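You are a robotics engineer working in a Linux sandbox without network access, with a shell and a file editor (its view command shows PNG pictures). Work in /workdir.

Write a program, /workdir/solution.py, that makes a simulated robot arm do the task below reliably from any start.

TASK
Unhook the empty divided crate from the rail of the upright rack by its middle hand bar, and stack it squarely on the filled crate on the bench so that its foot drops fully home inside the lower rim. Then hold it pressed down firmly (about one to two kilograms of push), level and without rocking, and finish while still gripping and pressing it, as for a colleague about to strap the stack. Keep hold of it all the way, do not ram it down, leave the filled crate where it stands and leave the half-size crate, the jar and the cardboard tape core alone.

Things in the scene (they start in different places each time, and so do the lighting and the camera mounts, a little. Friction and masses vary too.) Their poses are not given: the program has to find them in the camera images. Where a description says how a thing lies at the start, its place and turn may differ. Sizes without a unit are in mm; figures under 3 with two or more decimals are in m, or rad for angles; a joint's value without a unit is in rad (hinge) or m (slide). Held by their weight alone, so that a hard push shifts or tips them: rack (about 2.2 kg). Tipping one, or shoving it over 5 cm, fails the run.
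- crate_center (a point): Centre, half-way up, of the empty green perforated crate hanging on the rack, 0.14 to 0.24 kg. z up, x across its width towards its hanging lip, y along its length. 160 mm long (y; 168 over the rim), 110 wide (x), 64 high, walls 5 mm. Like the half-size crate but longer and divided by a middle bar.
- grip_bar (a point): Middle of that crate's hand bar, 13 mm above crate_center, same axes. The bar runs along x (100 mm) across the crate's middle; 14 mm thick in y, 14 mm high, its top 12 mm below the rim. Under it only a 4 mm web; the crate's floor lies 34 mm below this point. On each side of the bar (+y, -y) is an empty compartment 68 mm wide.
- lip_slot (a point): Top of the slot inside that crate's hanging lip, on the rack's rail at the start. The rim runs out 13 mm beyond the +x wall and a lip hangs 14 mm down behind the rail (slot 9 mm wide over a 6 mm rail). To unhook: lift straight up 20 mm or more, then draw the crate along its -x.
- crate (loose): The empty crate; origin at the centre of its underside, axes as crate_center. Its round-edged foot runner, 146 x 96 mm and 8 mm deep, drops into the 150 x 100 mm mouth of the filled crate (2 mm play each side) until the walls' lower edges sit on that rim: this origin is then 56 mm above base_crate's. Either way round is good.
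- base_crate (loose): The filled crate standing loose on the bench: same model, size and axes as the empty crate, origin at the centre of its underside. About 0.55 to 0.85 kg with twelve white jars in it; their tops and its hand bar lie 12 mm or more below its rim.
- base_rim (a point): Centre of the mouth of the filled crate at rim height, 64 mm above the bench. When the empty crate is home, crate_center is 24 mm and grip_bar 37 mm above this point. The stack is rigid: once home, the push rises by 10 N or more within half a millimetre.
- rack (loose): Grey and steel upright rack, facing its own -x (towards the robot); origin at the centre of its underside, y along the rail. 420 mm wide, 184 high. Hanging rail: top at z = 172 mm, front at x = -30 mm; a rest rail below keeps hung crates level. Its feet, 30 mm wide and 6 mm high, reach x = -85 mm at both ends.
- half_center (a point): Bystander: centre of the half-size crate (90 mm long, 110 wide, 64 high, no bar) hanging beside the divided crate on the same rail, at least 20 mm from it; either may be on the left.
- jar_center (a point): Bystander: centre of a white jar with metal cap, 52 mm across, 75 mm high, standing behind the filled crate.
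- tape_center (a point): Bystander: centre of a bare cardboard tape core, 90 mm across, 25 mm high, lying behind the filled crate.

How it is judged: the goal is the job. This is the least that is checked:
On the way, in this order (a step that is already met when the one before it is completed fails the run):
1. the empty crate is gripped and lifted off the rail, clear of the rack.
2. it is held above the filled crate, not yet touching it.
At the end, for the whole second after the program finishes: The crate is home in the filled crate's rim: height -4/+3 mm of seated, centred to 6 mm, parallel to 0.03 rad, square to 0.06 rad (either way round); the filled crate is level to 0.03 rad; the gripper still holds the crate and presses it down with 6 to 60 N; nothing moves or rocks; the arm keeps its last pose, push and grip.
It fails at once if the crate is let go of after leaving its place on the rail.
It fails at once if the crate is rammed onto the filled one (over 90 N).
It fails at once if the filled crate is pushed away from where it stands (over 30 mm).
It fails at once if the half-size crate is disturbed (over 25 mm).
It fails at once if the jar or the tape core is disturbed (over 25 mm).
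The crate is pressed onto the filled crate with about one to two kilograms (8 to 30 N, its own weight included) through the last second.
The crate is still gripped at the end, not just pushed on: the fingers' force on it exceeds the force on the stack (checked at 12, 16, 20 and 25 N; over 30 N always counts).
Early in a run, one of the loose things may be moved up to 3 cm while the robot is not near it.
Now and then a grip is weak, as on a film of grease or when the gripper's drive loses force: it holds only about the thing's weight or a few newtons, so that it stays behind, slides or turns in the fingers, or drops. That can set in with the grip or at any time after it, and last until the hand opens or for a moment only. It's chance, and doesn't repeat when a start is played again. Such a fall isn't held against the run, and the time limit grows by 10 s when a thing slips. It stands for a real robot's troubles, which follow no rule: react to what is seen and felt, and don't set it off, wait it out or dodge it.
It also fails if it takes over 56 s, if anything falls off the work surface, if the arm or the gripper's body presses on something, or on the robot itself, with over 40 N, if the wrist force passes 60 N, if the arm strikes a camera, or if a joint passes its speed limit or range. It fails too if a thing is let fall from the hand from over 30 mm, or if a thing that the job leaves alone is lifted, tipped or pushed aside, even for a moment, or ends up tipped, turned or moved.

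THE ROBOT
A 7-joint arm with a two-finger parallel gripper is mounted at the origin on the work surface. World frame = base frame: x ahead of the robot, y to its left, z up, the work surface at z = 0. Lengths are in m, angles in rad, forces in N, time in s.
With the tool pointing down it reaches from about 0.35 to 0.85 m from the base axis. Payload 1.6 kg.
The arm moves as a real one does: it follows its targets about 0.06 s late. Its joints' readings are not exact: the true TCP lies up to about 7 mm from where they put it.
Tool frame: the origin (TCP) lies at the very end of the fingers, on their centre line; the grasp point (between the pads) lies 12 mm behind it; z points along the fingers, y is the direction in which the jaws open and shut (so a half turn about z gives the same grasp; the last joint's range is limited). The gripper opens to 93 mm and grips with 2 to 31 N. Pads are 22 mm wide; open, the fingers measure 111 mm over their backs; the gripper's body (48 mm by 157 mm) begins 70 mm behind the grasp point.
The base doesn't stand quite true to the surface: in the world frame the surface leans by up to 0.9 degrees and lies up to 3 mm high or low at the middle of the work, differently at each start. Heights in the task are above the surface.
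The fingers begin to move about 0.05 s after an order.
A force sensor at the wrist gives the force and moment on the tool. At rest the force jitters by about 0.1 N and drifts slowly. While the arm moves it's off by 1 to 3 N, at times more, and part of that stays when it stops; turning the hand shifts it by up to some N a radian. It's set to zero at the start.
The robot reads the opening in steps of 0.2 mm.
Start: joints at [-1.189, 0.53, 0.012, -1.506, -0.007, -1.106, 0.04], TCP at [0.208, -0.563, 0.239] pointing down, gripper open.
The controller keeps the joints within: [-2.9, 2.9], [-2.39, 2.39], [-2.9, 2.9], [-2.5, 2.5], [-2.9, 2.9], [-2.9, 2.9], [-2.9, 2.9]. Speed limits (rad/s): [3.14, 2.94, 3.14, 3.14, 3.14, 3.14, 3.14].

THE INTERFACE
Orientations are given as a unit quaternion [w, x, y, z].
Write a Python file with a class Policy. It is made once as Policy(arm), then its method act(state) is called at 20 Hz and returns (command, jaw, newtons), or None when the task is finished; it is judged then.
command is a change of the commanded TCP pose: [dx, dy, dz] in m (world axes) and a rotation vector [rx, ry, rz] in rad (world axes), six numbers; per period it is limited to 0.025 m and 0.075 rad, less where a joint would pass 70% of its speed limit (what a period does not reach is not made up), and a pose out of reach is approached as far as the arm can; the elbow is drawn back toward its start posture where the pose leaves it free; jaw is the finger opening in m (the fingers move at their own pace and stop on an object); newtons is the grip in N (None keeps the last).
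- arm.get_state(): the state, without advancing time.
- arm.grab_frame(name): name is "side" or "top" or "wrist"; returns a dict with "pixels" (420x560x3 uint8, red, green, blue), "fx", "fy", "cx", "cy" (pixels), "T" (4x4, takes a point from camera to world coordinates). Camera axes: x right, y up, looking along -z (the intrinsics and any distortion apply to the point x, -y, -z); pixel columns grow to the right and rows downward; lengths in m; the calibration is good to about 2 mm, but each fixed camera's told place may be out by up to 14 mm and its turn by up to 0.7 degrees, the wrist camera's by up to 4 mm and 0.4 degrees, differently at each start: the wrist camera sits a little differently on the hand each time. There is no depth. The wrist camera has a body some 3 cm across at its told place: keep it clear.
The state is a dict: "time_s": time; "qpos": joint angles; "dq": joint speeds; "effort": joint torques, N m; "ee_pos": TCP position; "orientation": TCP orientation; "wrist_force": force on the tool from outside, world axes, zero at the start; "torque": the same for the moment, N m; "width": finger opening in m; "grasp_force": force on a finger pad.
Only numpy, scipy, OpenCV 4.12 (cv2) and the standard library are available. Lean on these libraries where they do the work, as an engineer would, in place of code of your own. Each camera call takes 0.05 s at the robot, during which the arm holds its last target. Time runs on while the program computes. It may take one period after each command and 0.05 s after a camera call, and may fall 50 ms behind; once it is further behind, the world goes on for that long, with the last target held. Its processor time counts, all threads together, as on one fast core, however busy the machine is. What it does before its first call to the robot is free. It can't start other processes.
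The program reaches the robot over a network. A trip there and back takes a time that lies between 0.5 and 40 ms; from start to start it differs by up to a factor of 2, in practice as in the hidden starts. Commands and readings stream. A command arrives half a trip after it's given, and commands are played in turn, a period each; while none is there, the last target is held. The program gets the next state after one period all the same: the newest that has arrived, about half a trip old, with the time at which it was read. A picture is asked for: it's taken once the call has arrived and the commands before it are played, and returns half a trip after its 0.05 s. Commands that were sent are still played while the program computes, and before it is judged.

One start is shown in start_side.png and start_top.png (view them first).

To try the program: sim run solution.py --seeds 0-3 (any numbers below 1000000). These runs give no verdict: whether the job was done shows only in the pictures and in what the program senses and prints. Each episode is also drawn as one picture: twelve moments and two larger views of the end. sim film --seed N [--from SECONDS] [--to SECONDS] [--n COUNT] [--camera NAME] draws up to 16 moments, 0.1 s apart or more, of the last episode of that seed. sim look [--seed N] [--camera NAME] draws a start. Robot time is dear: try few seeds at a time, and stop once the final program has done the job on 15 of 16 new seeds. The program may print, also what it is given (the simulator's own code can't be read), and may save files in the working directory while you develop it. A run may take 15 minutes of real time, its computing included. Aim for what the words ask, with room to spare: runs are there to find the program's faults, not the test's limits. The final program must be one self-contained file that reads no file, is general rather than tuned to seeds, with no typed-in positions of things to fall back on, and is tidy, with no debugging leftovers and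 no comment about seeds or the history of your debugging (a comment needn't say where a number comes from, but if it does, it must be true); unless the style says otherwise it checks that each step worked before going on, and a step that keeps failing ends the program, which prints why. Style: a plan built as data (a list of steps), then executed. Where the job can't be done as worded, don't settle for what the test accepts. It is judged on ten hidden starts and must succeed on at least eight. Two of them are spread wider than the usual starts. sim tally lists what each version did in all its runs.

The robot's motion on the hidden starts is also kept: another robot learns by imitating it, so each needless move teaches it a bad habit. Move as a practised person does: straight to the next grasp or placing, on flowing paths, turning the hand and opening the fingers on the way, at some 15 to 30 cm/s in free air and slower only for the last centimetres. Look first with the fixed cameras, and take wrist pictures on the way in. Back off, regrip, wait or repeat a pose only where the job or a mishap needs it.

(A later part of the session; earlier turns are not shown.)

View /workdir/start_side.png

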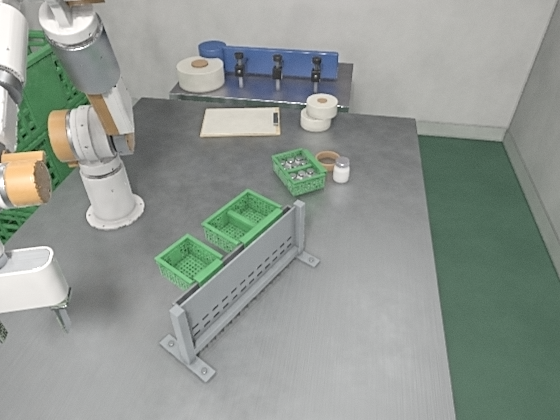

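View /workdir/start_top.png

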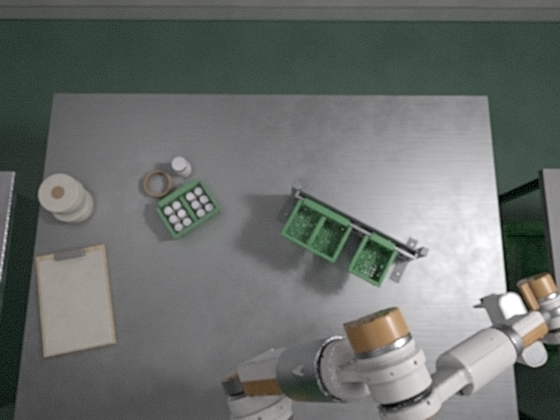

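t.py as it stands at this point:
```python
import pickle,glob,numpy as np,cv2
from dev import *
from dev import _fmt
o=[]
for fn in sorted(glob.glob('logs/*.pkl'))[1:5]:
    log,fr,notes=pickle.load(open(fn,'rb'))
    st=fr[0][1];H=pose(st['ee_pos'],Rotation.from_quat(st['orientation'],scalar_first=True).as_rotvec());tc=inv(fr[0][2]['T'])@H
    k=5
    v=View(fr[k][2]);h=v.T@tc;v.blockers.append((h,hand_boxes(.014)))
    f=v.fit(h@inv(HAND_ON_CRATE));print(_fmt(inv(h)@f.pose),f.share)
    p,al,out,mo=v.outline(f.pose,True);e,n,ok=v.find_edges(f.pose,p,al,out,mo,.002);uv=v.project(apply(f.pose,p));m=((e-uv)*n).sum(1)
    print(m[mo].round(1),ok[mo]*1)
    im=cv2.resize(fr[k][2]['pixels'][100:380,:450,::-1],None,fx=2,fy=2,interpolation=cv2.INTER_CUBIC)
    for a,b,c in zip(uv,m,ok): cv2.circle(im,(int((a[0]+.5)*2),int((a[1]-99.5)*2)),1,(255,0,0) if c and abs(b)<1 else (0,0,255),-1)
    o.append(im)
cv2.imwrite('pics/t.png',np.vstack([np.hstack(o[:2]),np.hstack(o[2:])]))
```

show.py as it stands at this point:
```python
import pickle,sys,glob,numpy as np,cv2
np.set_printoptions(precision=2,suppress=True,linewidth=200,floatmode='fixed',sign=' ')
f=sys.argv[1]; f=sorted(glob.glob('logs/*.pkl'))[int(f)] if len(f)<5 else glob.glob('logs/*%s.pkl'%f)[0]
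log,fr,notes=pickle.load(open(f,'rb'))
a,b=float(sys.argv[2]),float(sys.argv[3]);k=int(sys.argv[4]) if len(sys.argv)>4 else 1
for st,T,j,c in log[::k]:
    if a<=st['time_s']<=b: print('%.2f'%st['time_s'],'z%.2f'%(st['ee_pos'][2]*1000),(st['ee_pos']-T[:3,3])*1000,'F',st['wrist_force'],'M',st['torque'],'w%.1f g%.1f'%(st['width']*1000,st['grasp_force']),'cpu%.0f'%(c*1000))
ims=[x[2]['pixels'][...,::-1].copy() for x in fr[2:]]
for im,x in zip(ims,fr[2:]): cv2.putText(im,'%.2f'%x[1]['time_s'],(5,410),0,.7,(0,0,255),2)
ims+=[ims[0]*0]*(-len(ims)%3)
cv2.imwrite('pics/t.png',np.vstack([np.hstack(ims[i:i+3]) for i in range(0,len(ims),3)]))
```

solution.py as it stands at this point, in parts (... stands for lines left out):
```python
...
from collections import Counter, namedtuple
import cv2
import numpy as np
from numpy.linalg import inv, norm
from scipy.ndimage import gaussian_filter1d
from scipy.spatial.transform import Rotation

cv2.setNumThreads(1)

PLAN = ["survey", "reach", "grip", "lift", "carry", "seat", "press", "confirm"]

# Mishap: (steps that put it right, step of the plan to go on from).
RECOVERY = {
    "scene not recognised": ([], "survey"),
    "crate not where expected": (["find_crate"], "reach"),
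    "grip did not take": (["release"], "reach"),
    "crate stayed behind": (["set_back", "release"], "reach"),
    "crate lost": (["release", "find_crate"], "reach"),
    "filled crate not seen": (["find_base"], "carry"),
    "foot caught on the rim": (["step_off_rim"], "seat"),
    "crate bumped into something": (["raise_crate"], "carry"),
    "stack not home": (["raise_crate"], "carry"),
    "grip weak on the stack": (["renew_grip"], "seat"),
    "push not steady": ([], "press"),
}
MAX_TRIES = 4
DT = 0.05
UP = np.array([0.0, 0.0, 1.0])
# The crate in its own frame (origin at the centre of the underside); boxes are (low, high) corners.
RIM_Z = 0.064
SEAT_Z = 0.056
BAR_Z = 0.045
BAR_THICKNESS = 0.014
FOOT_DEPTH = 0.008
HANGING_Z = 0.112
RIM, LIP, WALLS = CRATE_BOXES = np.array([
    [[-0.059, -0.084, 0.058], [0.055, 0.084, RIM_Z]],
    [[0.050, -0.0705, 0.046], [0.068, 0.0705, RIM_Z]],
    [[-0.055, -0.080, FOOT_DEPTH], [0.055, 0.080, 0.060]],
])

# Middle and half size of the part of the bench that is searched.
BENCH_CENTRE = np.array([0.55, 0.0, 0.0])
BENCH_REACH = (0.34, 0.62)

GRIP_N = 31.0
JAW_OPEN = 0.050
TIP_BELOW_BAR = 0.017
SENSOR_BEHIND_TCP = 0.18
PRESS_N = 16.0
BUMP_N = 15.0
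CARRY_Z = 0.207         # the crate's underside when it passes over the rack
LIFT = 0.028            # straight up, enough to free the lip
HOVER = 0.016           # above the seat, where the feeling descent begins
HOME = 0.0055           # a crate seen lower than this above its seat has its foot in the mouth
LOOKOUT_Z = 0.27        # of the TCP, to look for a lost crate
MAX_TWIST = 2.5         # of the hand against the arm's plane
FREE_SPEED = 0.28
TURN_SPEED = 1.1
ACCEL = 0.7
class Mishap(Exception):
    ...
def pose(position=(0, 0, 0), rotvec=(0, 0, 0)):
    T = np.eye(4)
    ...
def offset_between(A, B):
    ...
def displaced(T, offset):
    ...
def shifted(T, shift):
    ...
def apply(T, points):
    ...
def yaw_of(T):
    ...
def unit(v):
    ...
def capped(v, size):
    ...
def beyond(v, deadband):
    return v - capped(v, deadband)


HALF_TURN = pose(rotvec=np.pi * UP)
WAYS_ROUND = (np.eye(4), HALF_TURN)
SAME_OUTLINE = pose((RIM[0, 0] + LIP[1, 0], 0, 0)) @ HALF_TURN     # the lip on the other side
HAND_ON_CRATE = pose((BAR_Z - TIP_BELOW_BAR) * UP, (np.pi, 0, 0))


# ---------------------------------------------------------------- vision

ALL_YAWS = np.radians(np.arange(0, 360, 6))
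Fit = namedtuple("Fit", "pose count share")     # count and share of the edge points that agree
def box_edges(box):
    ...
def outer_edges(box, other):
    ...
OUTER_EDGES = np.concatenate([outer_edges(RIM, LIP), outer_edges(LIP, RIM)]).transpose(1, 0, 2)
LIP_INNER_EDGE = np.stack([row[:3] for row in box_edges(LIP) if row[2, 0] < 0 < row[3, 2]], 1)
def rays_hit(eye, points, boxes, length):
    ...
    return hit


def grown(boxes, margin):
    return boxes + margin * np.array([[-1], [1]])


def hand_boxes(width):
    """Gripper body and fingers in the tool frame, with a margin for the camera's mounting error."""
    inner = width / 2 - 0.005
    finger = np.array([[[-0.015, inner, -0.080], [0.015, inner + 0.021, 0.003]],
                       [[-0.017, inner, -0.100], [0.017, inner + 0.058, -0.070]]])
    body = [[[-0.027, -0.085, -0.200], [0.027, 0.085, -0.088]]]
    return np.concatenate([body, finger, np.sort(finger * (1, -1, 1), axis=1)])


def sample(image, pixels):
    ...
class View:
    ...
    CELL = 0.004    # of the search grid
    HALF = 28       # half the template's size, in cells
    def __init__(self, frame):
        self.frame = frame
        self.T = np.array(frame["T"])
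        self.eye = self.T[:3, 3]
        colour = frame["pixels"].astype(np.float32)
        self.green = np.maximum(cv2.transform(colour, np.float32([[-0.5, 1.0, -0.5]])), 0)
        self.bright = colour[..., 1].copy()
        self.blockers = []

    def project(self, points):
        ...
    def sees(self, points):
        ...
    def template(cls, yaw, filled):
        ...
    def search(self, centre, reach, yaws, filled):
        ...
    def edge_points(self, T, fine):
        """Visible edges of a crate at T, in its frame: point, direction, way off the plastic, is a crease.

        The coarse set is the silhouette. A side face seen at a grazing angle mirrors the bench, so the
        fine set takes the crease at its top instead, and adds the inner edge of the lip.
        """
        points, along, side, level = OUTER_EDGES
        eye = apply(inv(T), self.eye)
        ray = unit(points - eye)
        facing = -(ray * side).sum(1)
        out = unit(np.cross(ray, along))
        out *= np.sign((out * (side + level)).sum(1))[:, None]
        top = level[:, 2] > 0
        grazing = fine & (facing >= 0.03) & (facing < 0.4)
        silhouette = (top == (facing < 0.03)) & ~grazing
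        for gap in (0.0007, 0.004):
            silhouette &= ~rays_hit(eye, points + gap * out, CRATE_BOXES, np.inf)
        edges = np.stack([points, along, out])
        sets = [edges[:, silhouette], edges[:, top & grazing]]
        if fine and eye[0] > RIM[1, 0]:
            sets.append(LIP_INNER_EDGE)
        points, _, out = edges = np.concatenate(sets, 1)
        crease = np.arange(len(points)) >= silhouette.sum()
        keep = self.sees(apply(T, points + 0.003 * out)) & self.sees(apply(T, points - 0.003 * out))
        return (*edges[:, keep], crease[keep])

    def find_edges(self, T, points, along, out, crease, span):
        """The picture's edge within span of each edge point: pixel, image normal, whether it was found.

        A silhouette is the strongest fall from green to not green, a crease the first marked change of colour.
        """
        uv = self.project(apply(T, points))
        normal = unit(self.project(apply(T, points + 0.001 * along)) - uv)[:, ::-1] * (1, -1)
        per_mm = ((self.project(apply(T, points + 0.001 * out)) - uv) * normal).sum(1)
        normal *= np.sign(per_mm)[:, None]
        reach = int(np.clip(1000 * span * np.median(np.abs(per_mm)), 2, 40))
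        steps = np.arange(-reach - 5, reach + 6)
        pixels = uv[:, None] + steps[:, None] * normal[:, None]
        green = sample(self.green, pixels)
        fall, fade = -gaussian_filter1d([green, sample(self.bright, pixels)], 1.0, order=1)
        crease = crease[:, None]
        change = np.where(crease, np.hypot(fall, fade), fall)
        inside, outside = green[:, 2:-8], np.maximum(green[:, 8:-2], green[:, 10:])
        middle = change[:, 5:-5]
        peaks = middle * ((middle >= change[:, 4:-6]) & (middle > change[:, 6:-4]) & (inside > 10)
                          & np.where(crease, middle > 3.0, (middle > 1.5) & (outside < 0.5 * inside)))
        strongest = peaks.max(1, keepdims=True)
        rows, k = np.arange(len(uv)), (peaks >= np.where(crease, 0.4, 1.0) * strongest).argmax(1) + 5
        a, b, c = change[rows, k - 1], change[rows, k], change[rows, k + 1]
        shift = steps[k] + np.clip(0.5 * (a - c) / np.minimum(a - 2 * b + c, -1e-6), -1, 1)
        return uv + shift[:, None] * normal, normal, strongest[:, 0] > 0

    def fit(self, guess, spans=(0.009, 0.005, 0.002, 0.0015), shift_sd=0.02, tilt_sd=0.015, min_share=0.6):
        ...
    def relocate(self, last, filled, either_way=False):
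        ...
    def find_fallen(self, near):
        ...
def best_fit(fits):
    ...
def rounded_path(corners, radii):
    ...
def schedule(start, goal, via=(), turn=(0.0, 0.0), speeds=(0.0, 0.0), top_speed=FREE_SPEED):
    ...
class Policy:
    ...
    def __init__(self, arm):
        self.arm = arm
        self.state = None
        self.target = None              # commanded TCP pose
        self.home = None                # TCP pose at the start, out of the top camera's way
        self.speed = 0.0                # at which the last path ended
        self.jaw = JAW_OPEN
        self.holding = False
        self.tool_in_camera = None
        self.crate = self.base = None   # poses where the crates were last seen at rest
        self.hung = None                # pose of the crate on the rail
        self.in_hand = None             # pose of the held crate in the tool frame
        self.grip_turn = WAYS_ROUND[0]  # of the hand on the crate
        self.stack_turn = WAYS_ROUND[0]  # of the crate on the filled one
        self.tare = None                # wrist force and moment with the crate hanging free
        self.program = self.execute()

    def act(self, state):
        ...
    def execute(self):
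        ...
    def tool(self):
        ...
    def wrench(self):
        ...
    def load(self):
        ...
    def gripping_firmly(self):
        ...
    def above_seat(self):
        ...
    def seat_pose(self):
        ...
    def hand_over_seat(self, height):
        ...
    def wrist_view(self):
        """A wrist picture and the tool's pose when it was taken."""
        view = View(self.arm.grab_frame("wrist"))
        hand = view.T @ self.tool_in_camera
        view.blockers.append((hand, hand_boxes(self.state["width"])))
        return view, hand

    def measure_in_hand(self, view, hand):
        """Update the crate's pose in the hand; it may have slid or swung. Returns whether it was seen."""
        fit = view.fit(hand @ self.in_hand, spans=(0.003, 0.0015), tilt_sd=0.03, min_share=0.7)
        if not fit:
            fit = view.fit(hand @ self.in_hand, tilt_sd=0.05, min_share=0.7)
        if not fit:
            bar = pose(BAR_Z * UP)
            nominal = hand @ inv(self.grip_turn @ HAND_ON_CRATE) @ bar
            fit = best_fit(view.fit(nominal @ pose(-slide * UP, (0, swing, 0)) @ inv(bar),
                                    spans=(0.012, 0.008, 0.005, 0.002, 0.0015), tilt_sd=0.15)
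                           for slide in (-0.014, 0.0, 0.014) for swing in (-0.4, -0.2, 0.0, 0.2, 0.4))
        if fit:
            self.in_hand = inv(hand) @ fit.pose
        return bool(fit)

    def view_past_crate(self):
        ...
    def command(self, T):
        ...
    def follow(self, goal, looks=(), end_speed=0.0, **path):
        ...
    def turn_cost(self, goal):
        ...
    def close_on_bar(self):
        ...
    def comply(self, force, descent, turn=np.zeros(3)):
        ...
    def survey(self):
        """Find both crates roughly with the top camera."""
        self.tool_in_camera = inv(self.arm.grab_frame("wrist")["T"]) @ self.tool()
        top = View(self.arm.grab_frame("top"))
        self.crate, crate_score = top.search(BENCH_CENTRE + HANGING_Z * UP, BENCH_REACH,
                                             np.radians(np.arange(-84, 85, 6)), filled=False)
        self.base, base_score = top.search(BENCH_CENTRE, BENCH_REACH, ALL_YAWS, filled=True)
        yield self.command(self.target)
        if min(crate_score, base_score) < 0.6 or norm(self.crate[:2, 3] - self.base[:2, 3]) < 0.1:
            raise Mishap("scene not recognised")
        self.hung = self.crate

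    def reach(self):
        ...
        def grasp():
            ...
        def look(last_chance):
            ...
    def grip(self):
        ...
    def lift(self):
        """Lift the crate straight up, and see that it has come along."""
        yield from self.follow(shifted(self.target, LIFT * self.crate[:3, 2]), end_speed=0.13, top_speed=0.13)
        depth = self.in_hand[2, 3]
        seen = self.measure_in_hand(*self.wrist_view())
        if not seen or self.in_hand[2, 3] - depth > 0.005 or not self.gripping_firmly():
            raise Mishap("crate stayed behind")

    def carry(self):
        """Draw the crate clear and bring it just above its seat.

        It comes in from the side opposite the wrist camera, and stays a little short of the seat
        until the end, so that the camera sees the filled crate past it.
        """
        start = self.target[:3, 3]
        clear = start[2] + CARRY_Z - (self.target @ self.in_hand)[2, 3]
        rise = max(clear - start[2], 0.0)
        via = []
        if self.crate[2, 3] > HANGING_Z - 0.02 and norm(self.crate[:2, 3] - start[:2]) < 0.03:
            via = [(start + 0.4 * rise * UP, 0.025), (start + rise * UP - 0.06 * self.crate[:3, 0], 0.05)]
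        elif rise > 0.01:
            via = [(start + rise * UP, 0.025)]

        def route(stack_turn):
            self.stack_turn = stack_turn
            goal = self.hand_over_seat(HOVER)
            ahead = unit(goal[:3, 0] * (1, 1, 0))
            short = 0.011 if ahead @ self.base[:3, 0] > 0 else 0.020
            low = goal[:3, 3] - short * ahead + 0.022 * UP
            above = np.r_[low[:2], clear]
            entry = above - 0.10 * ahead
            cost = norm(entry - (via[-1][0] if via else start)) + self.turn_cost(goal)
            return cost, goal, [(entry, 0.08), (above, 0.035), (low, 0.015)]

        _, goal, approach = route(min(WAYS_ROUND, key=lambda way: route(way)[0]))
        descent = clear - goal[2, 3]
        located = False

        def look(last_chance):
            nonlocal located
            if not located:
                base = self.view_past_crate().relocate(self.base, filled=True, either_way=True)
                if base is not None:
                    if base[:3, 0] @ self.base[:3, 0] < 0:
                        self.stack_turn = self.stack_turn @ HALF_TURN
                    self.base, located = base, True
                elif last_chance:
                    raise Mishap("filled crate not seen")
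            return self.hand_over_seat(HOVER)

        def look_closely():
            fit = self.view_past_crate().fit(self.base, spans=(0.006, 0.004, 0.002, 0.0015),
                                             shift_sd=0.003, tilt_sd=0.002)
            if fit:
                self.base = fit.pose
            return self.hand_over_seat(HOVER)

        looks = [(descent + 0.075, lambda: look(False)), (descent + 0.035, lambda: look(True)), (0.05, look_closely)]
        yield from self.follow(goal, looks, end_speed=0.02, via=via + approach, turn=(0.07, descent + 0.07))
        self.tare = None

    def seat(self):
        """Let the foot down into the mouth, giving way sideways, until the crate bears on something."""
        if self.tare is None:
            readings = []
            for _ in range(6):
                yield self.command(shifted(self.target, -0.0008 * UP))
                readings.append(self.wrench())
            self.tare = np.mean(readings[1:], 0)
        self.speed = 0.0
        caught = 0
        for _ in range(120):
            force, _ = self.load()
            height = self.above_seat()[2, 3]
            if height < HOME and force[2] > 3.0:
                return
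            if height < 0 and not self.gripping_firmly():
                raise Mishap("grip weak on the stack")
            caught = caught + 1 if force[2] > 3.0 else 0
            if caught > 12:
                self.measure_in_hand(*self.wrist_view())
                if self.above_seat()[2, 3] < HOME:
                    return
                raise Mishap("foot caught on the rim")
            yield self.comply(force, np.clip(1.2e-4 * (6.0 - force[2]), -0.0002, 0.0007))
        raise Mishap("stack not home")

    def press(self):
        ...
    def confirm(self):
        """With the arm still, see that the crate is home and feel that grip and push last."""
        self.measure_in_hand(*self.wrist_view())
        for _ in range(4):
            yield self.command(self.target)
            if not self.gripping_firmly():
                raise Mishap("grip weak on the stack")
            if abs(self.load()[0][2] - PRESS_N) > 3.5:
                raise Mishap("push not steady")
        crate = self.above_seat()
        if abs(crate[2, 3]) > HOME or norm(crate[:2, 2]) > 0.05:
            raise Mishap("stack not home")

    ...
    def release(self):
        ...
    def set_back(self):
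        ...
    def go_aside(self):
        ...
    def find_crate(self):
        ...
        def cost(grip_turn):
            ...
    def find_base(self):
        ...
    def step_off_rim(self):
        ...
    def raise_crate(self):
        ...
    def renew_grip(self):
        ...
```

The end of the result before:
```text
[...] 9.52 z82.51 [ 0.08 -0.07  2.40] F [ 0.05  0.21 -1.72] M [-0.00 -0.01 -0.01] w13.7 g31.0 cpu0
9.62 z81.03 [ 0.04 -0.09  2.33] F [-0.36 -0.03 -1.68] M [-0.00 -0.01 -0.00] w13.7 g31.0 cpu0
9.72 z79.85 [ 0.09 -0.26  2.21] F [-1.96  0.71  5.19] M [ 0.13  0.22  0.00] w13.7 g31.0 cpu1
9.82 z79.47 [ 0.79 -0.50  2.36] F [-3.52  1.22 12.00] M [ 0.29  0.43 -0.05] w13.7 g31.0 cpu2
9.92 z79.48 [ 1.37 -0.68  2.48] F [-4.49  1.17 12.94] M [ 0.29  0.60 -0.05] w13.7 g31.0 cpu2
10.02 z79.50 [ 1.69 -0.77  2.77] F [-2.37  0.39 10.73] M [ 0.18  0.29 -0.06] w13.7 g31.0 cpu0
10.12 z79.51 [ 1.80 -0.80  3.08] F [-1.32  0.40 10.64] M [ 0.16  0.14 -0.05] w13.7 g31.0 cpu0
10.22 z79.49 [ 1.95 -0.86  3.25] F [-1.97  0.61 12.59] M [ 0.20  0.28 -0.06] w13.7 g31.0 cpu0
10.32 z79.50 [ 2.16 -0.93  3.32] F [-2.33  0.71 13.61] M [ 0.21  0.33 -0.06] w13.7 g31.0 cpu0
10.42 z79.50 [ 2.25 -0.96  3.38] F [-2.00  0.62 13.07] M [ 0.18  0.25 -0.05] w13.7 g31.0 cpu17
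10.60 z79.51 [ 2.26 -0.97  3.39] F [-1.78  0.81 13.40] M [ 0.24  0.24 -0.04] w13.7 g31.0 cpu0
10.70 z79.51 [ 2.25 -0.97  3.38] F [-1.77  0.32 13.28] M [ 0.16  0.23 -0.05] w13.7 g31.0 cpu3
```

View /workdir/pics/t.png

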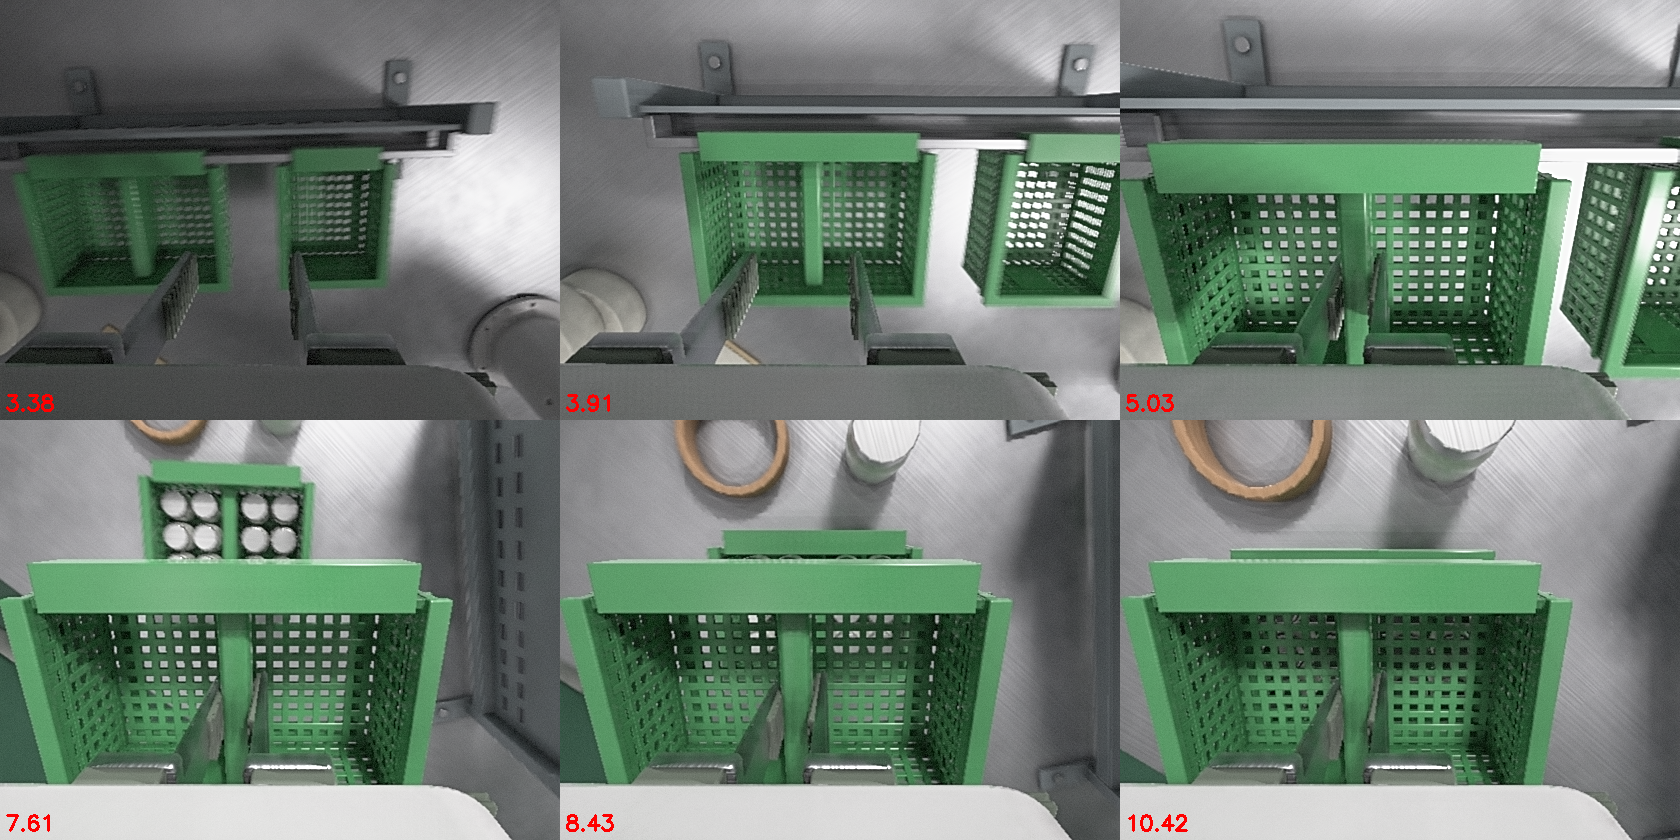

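```bash
cd /workdir; cat > ev.py <<'E'
import pickle,glob,numpy as np,cv2,sys,re
from scipy.spatial.transform import Rotation
src=open('solution.py').read()
def mod(*reps):
    s=src
    for a,b in reps:
        assert a in s,a
        s=s.replace(a,b)
    d={};exec(s,d);return d
LIN='colour = frame["pixels"].astype(np.float32)'
V={'base':mod(),
 'lin':mod((LIN,LIN+';colour=colour*colour/255')),
 'lin1.5':mod((LIN,LIN+';colour=colour*np.sqrt(colour/255)')),
 'hyp':mod(('np.where(crease, np.hypot(fall, fade), fall)','np.where(crease|(span<.003), np.hypot(fall, fade), fall)')),
}
np.set_printoptions(precision=1,suppress=True,linewidth=200,floatmode='fixed',sign=' ')
L=[]
for fn in sorted(glob.glob('logs/*.pkl'))[5:]:
    log,fr,notes=pickle.load(open(fn,'rb'));L.append((fn,log,fr,notes))
for name,m in V.items():
  out=[]
  for fn,log,fr,notes in L:
    pose,inv,View=m['pose'],np.linalg.inv,m['View']
    st=fr[0][1];tc=inv(fr[0][2]['T'])@pose(st['ee_pos'],Rotation.from_quat(st['orientation'],scalar_first=True).as_rotvec())
    t={n.split()[1]:float(n.split()[0]) for n in notes if len(n.split())==2}
    F=[f for f in fr if t['carry']+.2<f[1]['time_s']<t['seat']]
    base,_=View(fr[1][2]).search(m['BENCH_CENTRE'],m['BENCH_REACH'],m['ALL_YAWS'],True)
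    def held(f,g):
        v=View(f[2]);h=v.T@tc;v.blockers.append((h,m['hand_boxes'](.014)))
        c=v.fit(h@g,**k);
        if c is None: return v,h,None
        v.blockers.append((c.pose,m['grown'](m['CRATE_BOXES'],.0005)));return v,h,c.pose
    k={};v,h,c=held(F[0],inv(m['HAND_ON_CRATE']));ih=inv(h)@c
    b1=v.relocate(base,True,True)
    k=dict(spans=(.003,.0015));v,h,c=held(F[-1],ih)
    b2=v.fit(b1,spans=(.006,.004,.002,.0015),shift_sd=.003,tilt_sd=.002).pose
    v,h,c=held(fr[-1],ih)
    if c is None: continue
    f3=v.fit(b2@pose([0,0,.002]),spans=(.003,.002,.0015),shift_sd=.005,tilt_sd=.002)
    out.append([(inv(b)@c)[2,3]*1000-56 if b is not None else np.nan for b in (b1,b2,f3 and f3.pose)])
  print(name);print(np.array(out).T)
E
python3 ev.py
```

```text
base
[[ 1.3  1.7  1.2  1.7  1.9  0.8  0.5  0.9  2.3  4.3]
 [ 1.4  2.9  1.4  2.0  2.2  1.8  3.0  2.4  1.4  5.2]
 [ nan  nan  nan  nan  nan  nan  nan  nan  nan  nan]]
Traceback (most recent call last):
ValueError: not enough values to unpack (expected 2, got 0)

During handling of the above exception, another exception occurred:

Traceback (most recent call last):
  File "/workdir/ev.py", line 36, in <module>
    b2=v.fit(b1,spans=(.006,.004,.002,.0015),shift_sd=.003,tilt_sd=.002).pose
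       ~~~~~^^^^^^^^^^^^^^^^^^^^^^^^^^^^^^^^^^^^^^^^^^^^^^^^^^^^^^^^^^^^
  File "<string>", line 295, in fit
  File "<string>", line 245, in edge_points
numpy.linalg.LinAlgError: 0-dimensional array given. Array must be at least two-dimensional
```

```bash
cd /workdir; python3 - <<'E'
s=open('ev.py').read()
s=s.replace("    k=dict(","    if b1 is None: out.append([np.nan]*2);continue\n    k=dict(").replace("b2=v.fit(b1,spans=(.006,.004,.002,.0015),shift_sd=.003,tilt_sd=.002).pose","b2=v.fit(b1,spans=(.006,.004,.002,.0015),shift_sd=.003,tilt_sd=.002);b2=b2 and b2.pose")
s=s.replace("    f3=v.fit(b2@pose([0,0,.002]),spans=(.003,.002,.0015),shift_sd=.005,tilt_sd=.002)\n","").replace(",f3 and f3.pose","")
s=s.replace("for fn in sorted(glob.glob('logs/*.pkl'))[5:]:","for fn in sorted(glob.glob('logs/*.pkl'))[5:15]:")
s=s.replace("}\nnp.set",""" 'hyp+lin':mod((LIN,LIN+';colour=colour*np.sqrt(colour/255)'),('np.where(crease, np.hypot(fall, fade), fall)','np.where(crease|(span<.003), np.hypot(fall, fade), fall)')),
}\nnp.set""")
open('ev.py','w').write(s)
E
python3 ev.py
```

```text
base
[[ 1.3  1.7  1.2  1.7  1.9  0.8  0.5  0.9  2.3  4.3]
 [ 1.4  2.9  1.4  2.0  2.2  1.8  3.0  2.4  1.4  5.2]]
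Traceback (most recent call last):
  File "/workdir/ev.py", line 34, in <module>
    k={};v,h,c=held(F[0],inv(m['HAND_ON_CRATE']));ih=inv(h)@c
                                                     ~~~~~~^~
ValueError: matmul: Input operand 1 does not have enough dimensions (has 0, gufunc core with signature (n?,k),(k,m?)->(n?,m?) requires 1)
```

```bash
cd /workdir; sed -i "s/;ih=inv(h)@c$/\n    if c is None: out.append([np.nan]*2);continue\n    ih=inv(h)@c/" ev.py; python3 ev.py
```

```text
base
[[ 1.3  1.7  1.2  1.7  1.9  0.8  0.5  0.9  2.3  4.3]
 [ 1.4  2.9  1.4  2.0  2.2  1.8  3.0  2.4  1.4  5.2]]
lin
[[ nan  nan  0.2  nan  nan  nan  0.6  nan  nan  nan]
 [ nan  nan -0.7  nan  nan  nan  0.7  nan  nan  nan]]
lin1.5
[[ nan  nan  0.8  nan  nan  nan  0.7  nan  nan  nan]
 [ nan  nan  0.3  nan  nan  nan  2.1  nan  nan  nan]]
hyp
[[ 1.1  1.1  1.8  1.0  1.1  0.5  1.2  1.1  1.6  4.1]
 [ 0.6  1.8  1.6  1.4  1.4  1.6  3.3  1.4  1.2  5.4]]
hyp+lin
[[ nan  nan  1.8  nan  nan  nan  1.5  nan  nan  nan]
 [ nan  nan  1.8  nan  nan  nan  3.3  nan  nan  nan]]
```

```bash
cd /workdir; cat > t.py <<'E'
import pickle,glob,numpy as np,cv2
from dev import *
from dev import _fmt
o=[]
for fn in ['999327','978732','957899']:
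    log,fr,notes=pickle.load(open(glob.glob('logs/*%s.pkl'%fn)[0],'rb'))
    for f in fr[-3:]:
        print(fn,f[1]['time_s'],f[2]['T'][:3,3]*1000)
    o.append(np.hstack([cv2.resize(f[2]['pixels'][30:160,130:370,::-1],None,fx=2.6,fy=2.6,interpolation=cv2.INTER_NEAREST) for f in fr[-3:]]))
cv2.imwrite('pics/t.png',np.vstack(o))
E
python3 t.py; python3 show.py 999327 8.1 8.9 | cut -c1-50; python3 t.py >/dev/null
```

View /workdir/pics/t.png

```text
999327 7.6083 [680.26 -25.98 380.25]
999327 8.4333 [652.94 -91.43 304.27]
999327 10.4167 [644.17 -97.02 228.17]
978732 5.375 [567.64 198.52 386.67]
978732 6.1333 [644.69 240.53 311.18]
978732 8.4 [653.43 241.   232.94]
957899 7.5833 [ 538.63 -175.09  388.75]
957899 8.35 [ 641.48 -220.62  313.04]
957899 10.4667 [ 651.27 -224.72  235.56]
8.13 z221.58 [  5.86   4.59  19.71] F [-0.18 -0.30
8.18 z217.88 [  3.62   1.67  26.53] F [-0.51 -0.19
8.23 z211.38 [ 1.68 -0.68 32.30] F [-0.59 -0.58 -0
8.28 z202.41 [ 0.62 -1.70 37.01] F [ 0.05 -1.32 -0
8.33 z191.17 [ 0.53 -1.71 39.58] F [-0.37 -0.67 -1
8.38 z177.80 [ 0.96 -1.20 39.79] F [-0.23 -0.45 -0
8.43 z162.97 [ 1.01 -0.88 37.23] F [-0.87  0.02 -1
8.57 z133.10 [-2.37  0.71 17.85] F [-1.51 -0.01 -4
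8.62 z130.80 [  2.05   1.37  24.06] F [-0.37 -0.36
8.67 z125.10 [  6.99   2.26  24.90] F [ 1.19 -0.27
8.72 z116.06 [  7.64   3.33  20.64] F [ 0.23  0.79
8.77 z106.59 [  5.69   3.46  14.39] F [-0.35  0.54
8.82 z99.03 [ 3.06  2.48  8.53] F [-0.62  0.08 -2.
8.87 z94.12 [ 0.72  0.84  4.41] F [-0.13 -0.13 -2.
```

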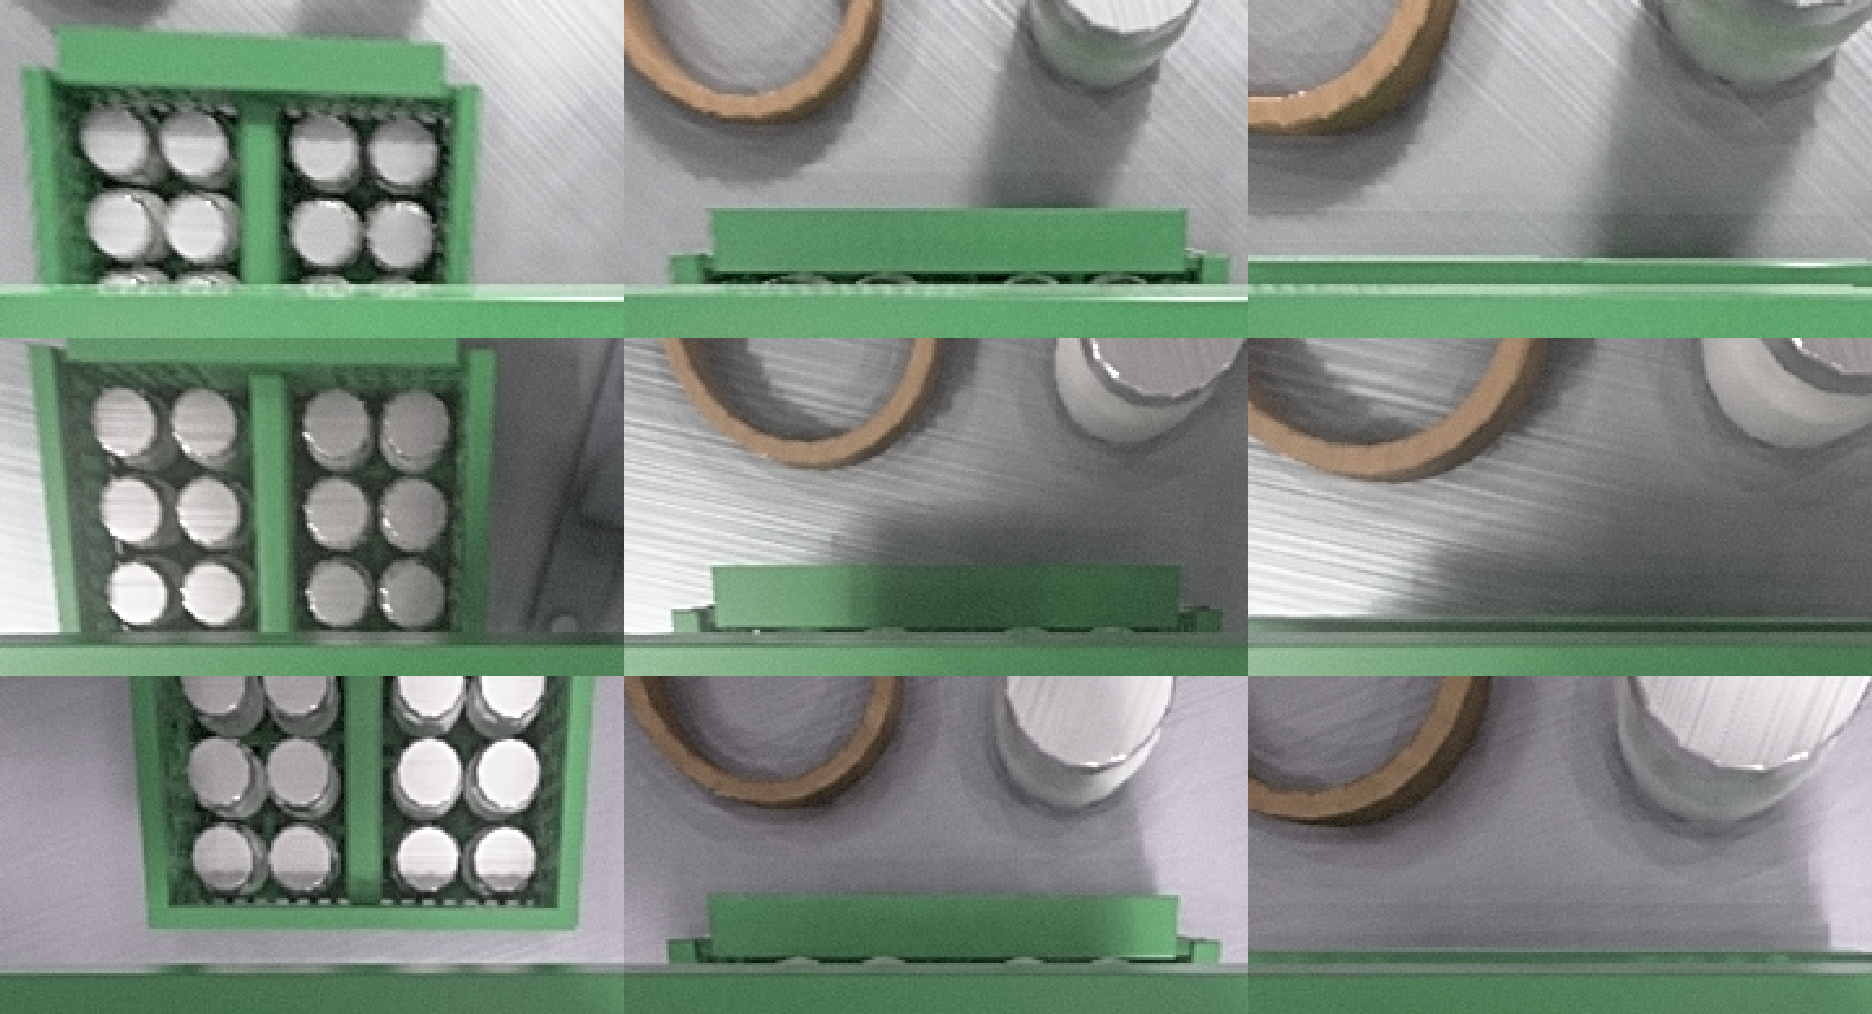

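```bash
cd /workdir; cat > ed.py <<'E'
s=open('solution.py').read()
def rep(a,b):
    global s
    assert s.count(a)==1,(s.count(a),a)
    s=s.replace(a,b)
def between(a,b,new):
    global s
    i=s.index(a);j=s.index(b,i) if b else len(s);s=s[:i]+new+s[j:]
def save(): open('solution.py','w').write(s)
E
python3 - <<'E'
from ed import *
rep('"carry", "seat"','"carry", "align", "seat"')
rep('HOVER = 0.016 ','PEEK = 0.036            # above the seat, where the last picture of the filled crate is taken\nHOVER = 0.016 ')
between('    def carry(','        self.speed = 0.0\n        caught','''    def carry(self):
        """Draw the crate clear and bring it down to just short of its seat.

        It comes in camera first, so that the wrist camera sees the filled crate past it.
        """
        start = self.target[:3, 3]
        clear = start[2] + CARRY_Z - (self.target @ self.in_hand)[2, 3]
        rise = max(clear - start[2], 0.0)
        via = []
        if self.crate[2, 3] > HANGING_Z - 0.02 and norm(self.crate[:2, 3] - start[:2]) < 0.03:
            via = [(start + 0.4 * rise * UP, 0.025), (start + rise * UP - 0.06 * self.crate[:3, 0], 0.05)]
        elif rise > 0.01:
            via = [(start + rise * UP, 0.025)]

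        def route():
            """Cost, goal and last corners of the way in."""
            hand = self.hand_over_seat(PEEK)
            ahead = unit(hand[:3, 0] * (1, 1, 0))
            far_edge = LIP[1, 0] if ahead @ self.base[:3, 0] > 0 else -RIM[0, 0]
            goal = shifted(hand, (far_edge - inv(self.tool_in_camera)[0, 3]) * ahead)
            above = np.r_[goal[:2, 3], clear]
            entry = above - 0.10 * ahead
            cost = norm(entry - (via[-1][0] if via else start)) + self.turn_cost(goal)
            return cost, goal, [(entry, 0.08), (above, 0.04)]

        costs = []
        for self.stack_turn in WAYS_ROUND:
            costs.append(route()[0])
        self.stack_turn = WAYS_ROUND[np.argmin(costs)]
        _, goal, way_in = route()
        located = False

        def look(last_chance):
            nonlocal located
            if not located:
                base = self.view_past_crate().relocate(self.base, filled=True, either_way=True)
                if base is not None:
                    if base[:3, 0] @ self.base[:3, 0] < 0:
                        self.stack_turn = self.stack_turn @ HALF_TURN
                    self.base, located = base, True
                elif last_chance:
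                    raise Mishap("filled crate not seen")
            return route()[1]

        descent = clear - goal[2, 3]
        yield from self.follow(goal, [(descent + 0.06, lambda: look(False)), (descent + 0.01, lambda: look(True))],
                               end_speed=0.03, via=via + way_in, turn=(0.07, descent + 0.05))

    def align(self):
        """Look at the filled crate's far rim from close by, and centre the foot over the mouth."""
        fit = self.view_past_crate().fit(self.base, spans=(0.008, 0.005, 0.002, 0.0015), shift_sd=0.004, tilt_sd=0.002)
        if fit:
            self.base = fit.pose
        goal = self.hand_over_seat(HOVER)
        yield from self.follow(goal, end_speed=0.02, via=[(goal[:3, 3] + 0.005 * UP, 0.008)], top_speed=0.1)
        readings = []
        for _ in range(5):
            yield self.command(shifted(self.target, -0.0007 * UP))
            readings.append(self.wrench())
        self.tare = np.mean(readings[1:], 0)

    def seat(self):
        """Let the foot down into the mouth, giving way sideways, until the crate bears on something."""
''')
between('''        for _ in range(4):
            yield self.command(self.target)
            if not self.grip''','        crate = self.above_seat()','''        pushes = []
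        for _ in range(4):
            yield self.command(self.target)
            pushes.append(self.load()[0][2])
        if not self.gripping_firmly():
            raise Mishap("grip weak on the stack")
        if abs(np.median(pushes) - PRESS_N) > 3.0:
            raise Mishap("push not steady")
''')
save()
E
cat solution.py devtail.py > dev.py; echo VERB=2 >> dev.py; sim run dev.py --seeds 11-11 | grep -v drawn; cat solution.py devtail.py > dev.py;  sim run dev.py --seeds 12-19 | grep -v drawn
```

```text
seed 11: ran (13.64 s, 0.06 s of it while the program computed)
  peaks (forces smoothed over 0.04 s; joint_speed as a share of its limit): {'wrist_N': 13.47, 'joint_speed': 0.26}
  printed:
    0.00 survey
    0.25 reach
    3.35   fit Fit([519.9 282.8 106.8][ -0.3   -0.51 -34.63] n135 share 0.77) [ 1.9  2.8 -5.2 -9.4 -4.3 23.9]
    3.88   fit Fit([517.4 282.1 102.4][  0.02   0.25 -34.94] n159 share 0.97) [-2.4 -0.6 -4.4 12.   7.8 -5.5]
    4.40 grip
    4.65 lift
    5.00   fit held share 0.97 [ 0.3 -0.9  1.6 -0.2 -3.2  0.3]
    5.00 in hand [ 0.7  0.6 26.4][-179.9     0.16   -0.02]
    5.00 carry
    7.62   fit held share 0.92 [-0.5 -0.2  0.  -3.9  3.5 -3.2]
    7.62   fit Fit([718.4 -58.9  -6.3][  -0.16    0.51 -139.88] n88 share 0.98) [  0.4  -2.9  -6.3   8.   -4.9 -32.8]
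    7.62   fit Fit([711.6 -64.8  -6.5][-0.03 -0.54 40.17] n79 share 0.87) [ 0.1 -0.1 -0.1 -2.2 -2.5  0.9]
    8.60 align
    8.60   fit held share 0.93 [ 0.1  0.   0.   1.1 -0.7  0.1]
    8.60   fit Fit([719.2 -58.6  -5.3][  -0.17    0.51 -139.71] n47 share 0.96) [0.8 0.3 1.  0.1 0.1 3. ]
    9.28 seat
    10.13 seated [0.3 0.2 2.6][-0.   -0.07  0.01] max side force 0.65
    10.13 press
    11.03 confirm
    11.03   fit held share 0.96 [ 0.   0.2  0.1  4.7 -1.5  2.9]
    11.32 end [-0.3  0.9  2.7][0.45 0.52 0.17] [-1.37  0.24 15.32] [ 4.63  0.45 -0.  ] grip 30.97 hand [ 1.   0.8 26.3][179.95   0.14   0.  ]
    Stacked, and pressing with 15 N.
    last second push 14.9..15.5
    /workdir/logs/1799215185654.pkl
1 run
seed 12: ran (11.07 s, 0.07 s of it while the program computed)
  peaks (forces smoothed over 0.04 s; joint_speed as a share of its limit): {'wrist_N': 13.16, 'joint_speed': 0.23}
  printed:
    7.88 seated [-0.1  0.1  1.8][ 0.   -0.04  0.  ] max side force 0.78
    8.75 end [ 0.6 -1.6  1.4][-1.16 -0.68  0.06] [-1.33  0.13 14.97] [ 2.59  1.21 -0.  ] grip 31.00 hand [-0.4 -0.7 28.7][179.68   0.12   0.18]
    Stacked, and pressing with 15 N.
    last second push 14.9..15.5
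    /workdir/logs/1799215206871.pkl
seed 13: ran (11.92 s, 0.15 s of it while the program computed)
  peaks (forces smoothed over 0.04 s; joint_speed as a share of its limit): {'wrist_N': 16.13, 'joint_speed': 0.21}
  printed:
    8.12 seated [-0.2 -0.1  1.2][-0.02 -0.05  0.01] max side force 0.58
    9.59 end [ 0.5 -0.2  0.2][ 0.65 -1.19  0.03] [-1.    0.35 15.41] [-5.07 -0.59  0.  ] grip 30.97 hand [-0.3  1.4 28.4][-179.73    0.45    0.11]
    Stacked, and pressing with 15 N.
    last second push 15.0..15.7
    /workdir/logs/1799215208795.pkl
seed 14: ran (11.72 s, 0.07 s of it while the program computed)
  peaks (forces smoothed over 0.04 s; joint_speed as a share of its limit): {'wrist_N': 14.19, 'joint_speed': 0.19}
  printed:
    8.28 seated [-0.1 -0.3  1.3][-0.04 -0.01  0.01] max side force 0.60
    9.40 end [ 0.8 -1.9  1.1][-0.66 -0.63  0.05] [-1.43 -0.26 15.44] [ 6.06  3.99 -0.  ] grip 30.99 hand [-0.9  0.4 28.9][-179.72    0.31    0.04]
    Stacked, and pressing with 15 N.
    last second push 15.4..16.1
    /workdir/logs/1799215207934.pkl
seed 15: ran (14.72 s, 0.07 s of it while the program computed)
  peaks (forces smoothed over 0.04 s; joint_speed as a share of its limit): {'wrist_N': 14.7, 'joint_speed': 0.38}
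  printed:
    5.22   fit NONE 
    10.56 seated [-0.2 -0.3  2.1][-0.01 -0.    0.  ] max side force 0.80
    12.39 end [ 0.6 -0.8  1.7][-0.32 -0.75  0.02] [-0.47  0.41 15.91] [-1.16 -0.49  0.  ] grip 31.00 hand [ 0.8 -4.3 26.2][-179.75   -0.01    0.02]
    Stacked, and pressing with 16 N.
    last second push 15.8..16.5
    /workdir/logs/1799215215169.pkl
seed 16: ran (11.82 s)
  peaks (forces smoothed over 0.04 s; joint_speed as a share of its limit): {'wrist_N': 15.19, 'joint_speed': 0.22}
  printed:
    8.18 seated [-0.2 -0.1  1.3][-0.02 -0.04  0.01] max side force 0.48
    9.50 end [ 0.6 -0.2  1.1][ 0.12 -0.74  0.05] [-0.85  0.08 14.62] [-6.98 -1.98  0.  ] grip 31.00 hand [-0.1 -1.3 29. ][-179.62    0.36    0.02]
    Stacked, and pressing with 15 N.
    last second push 14.5..15.0
    /workdir/logs/1799215226927.pkl
seed 17: ran (12.13 s, 0.11 s of it while the program computed)
  peaks (forces smoothed over 0.04 s; joint_speed as a share of its limit): {'wrist_N': 13.75, 'joint_speed': 0.36}
  printed:
    8.94 seated [ 0.1 -0.2  1.9][-0.01 -0.02  0.  ] max side force 0.45
    9.82 end [0.3 0.4 1.2][ 1.11 -0.12  0.07] [-1.31  0.94 14.49] [ 4.52  5.44 -0.  ] grip 31.00 hand [-0.2 -1.3 28.4][-179.74    0.28    0.06]
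    Stacked, and pressing with 14 N.
    last second push 14.4..15.0
    /workdir/logs/1799215228632.pkl
seed 18: ran (11.38 s, 0.07 s of it while the program computed)
  peaks (forces smoothed over 0.04 s; joint_speed as a share of its limit): {'wrist_N': 14.37, 'joint_speed': 0.25}
  printed:
    7.98 seated [-0.5 -0.2  1.2][-0.01  0.03 -0.01] max side force 0.43
    9.06 end [ 0.8 -0.2  1.1][ 0.12 -0.48  0.03] [-1.37 -0.44 15.46] [-4.31  2.08  0.  ] grip 30.98 hand [-1.2  0.3 26.7][179.73  -0.6    0.13]
    Stacked, and pressing with 15 N.
    last second push 15.5..15.9
    /workdir/logs/1799215230345.pkl
seed 19: ran (11.87 s, 0.08 s of it while the program computed)
  peaks (forces smoothed over 0.04 s; joint_speed as a share of its limit): {'wrist_N': 13.72, 'joint_speed': 0.23}
  printed:
    8.29 seated [-0.2 -0.4  2.5][-0.04 -0.06  0.  ] max side force 0.55
    9.56 end [ 0.8 -1.8  2.2][-1.05 -0.75 -0.08] [-1.33 -0.02 15.02] [ 3.02 -0.72  0.  ] grip 30.99 hand [-1.1 -2.5 26.1][179.87   0.63   0.36]
    Stacked, and pressing with 15 N.
    last second push 15.0..15.7
    /workdir/logs/1799215237343.pkl
8 run
```

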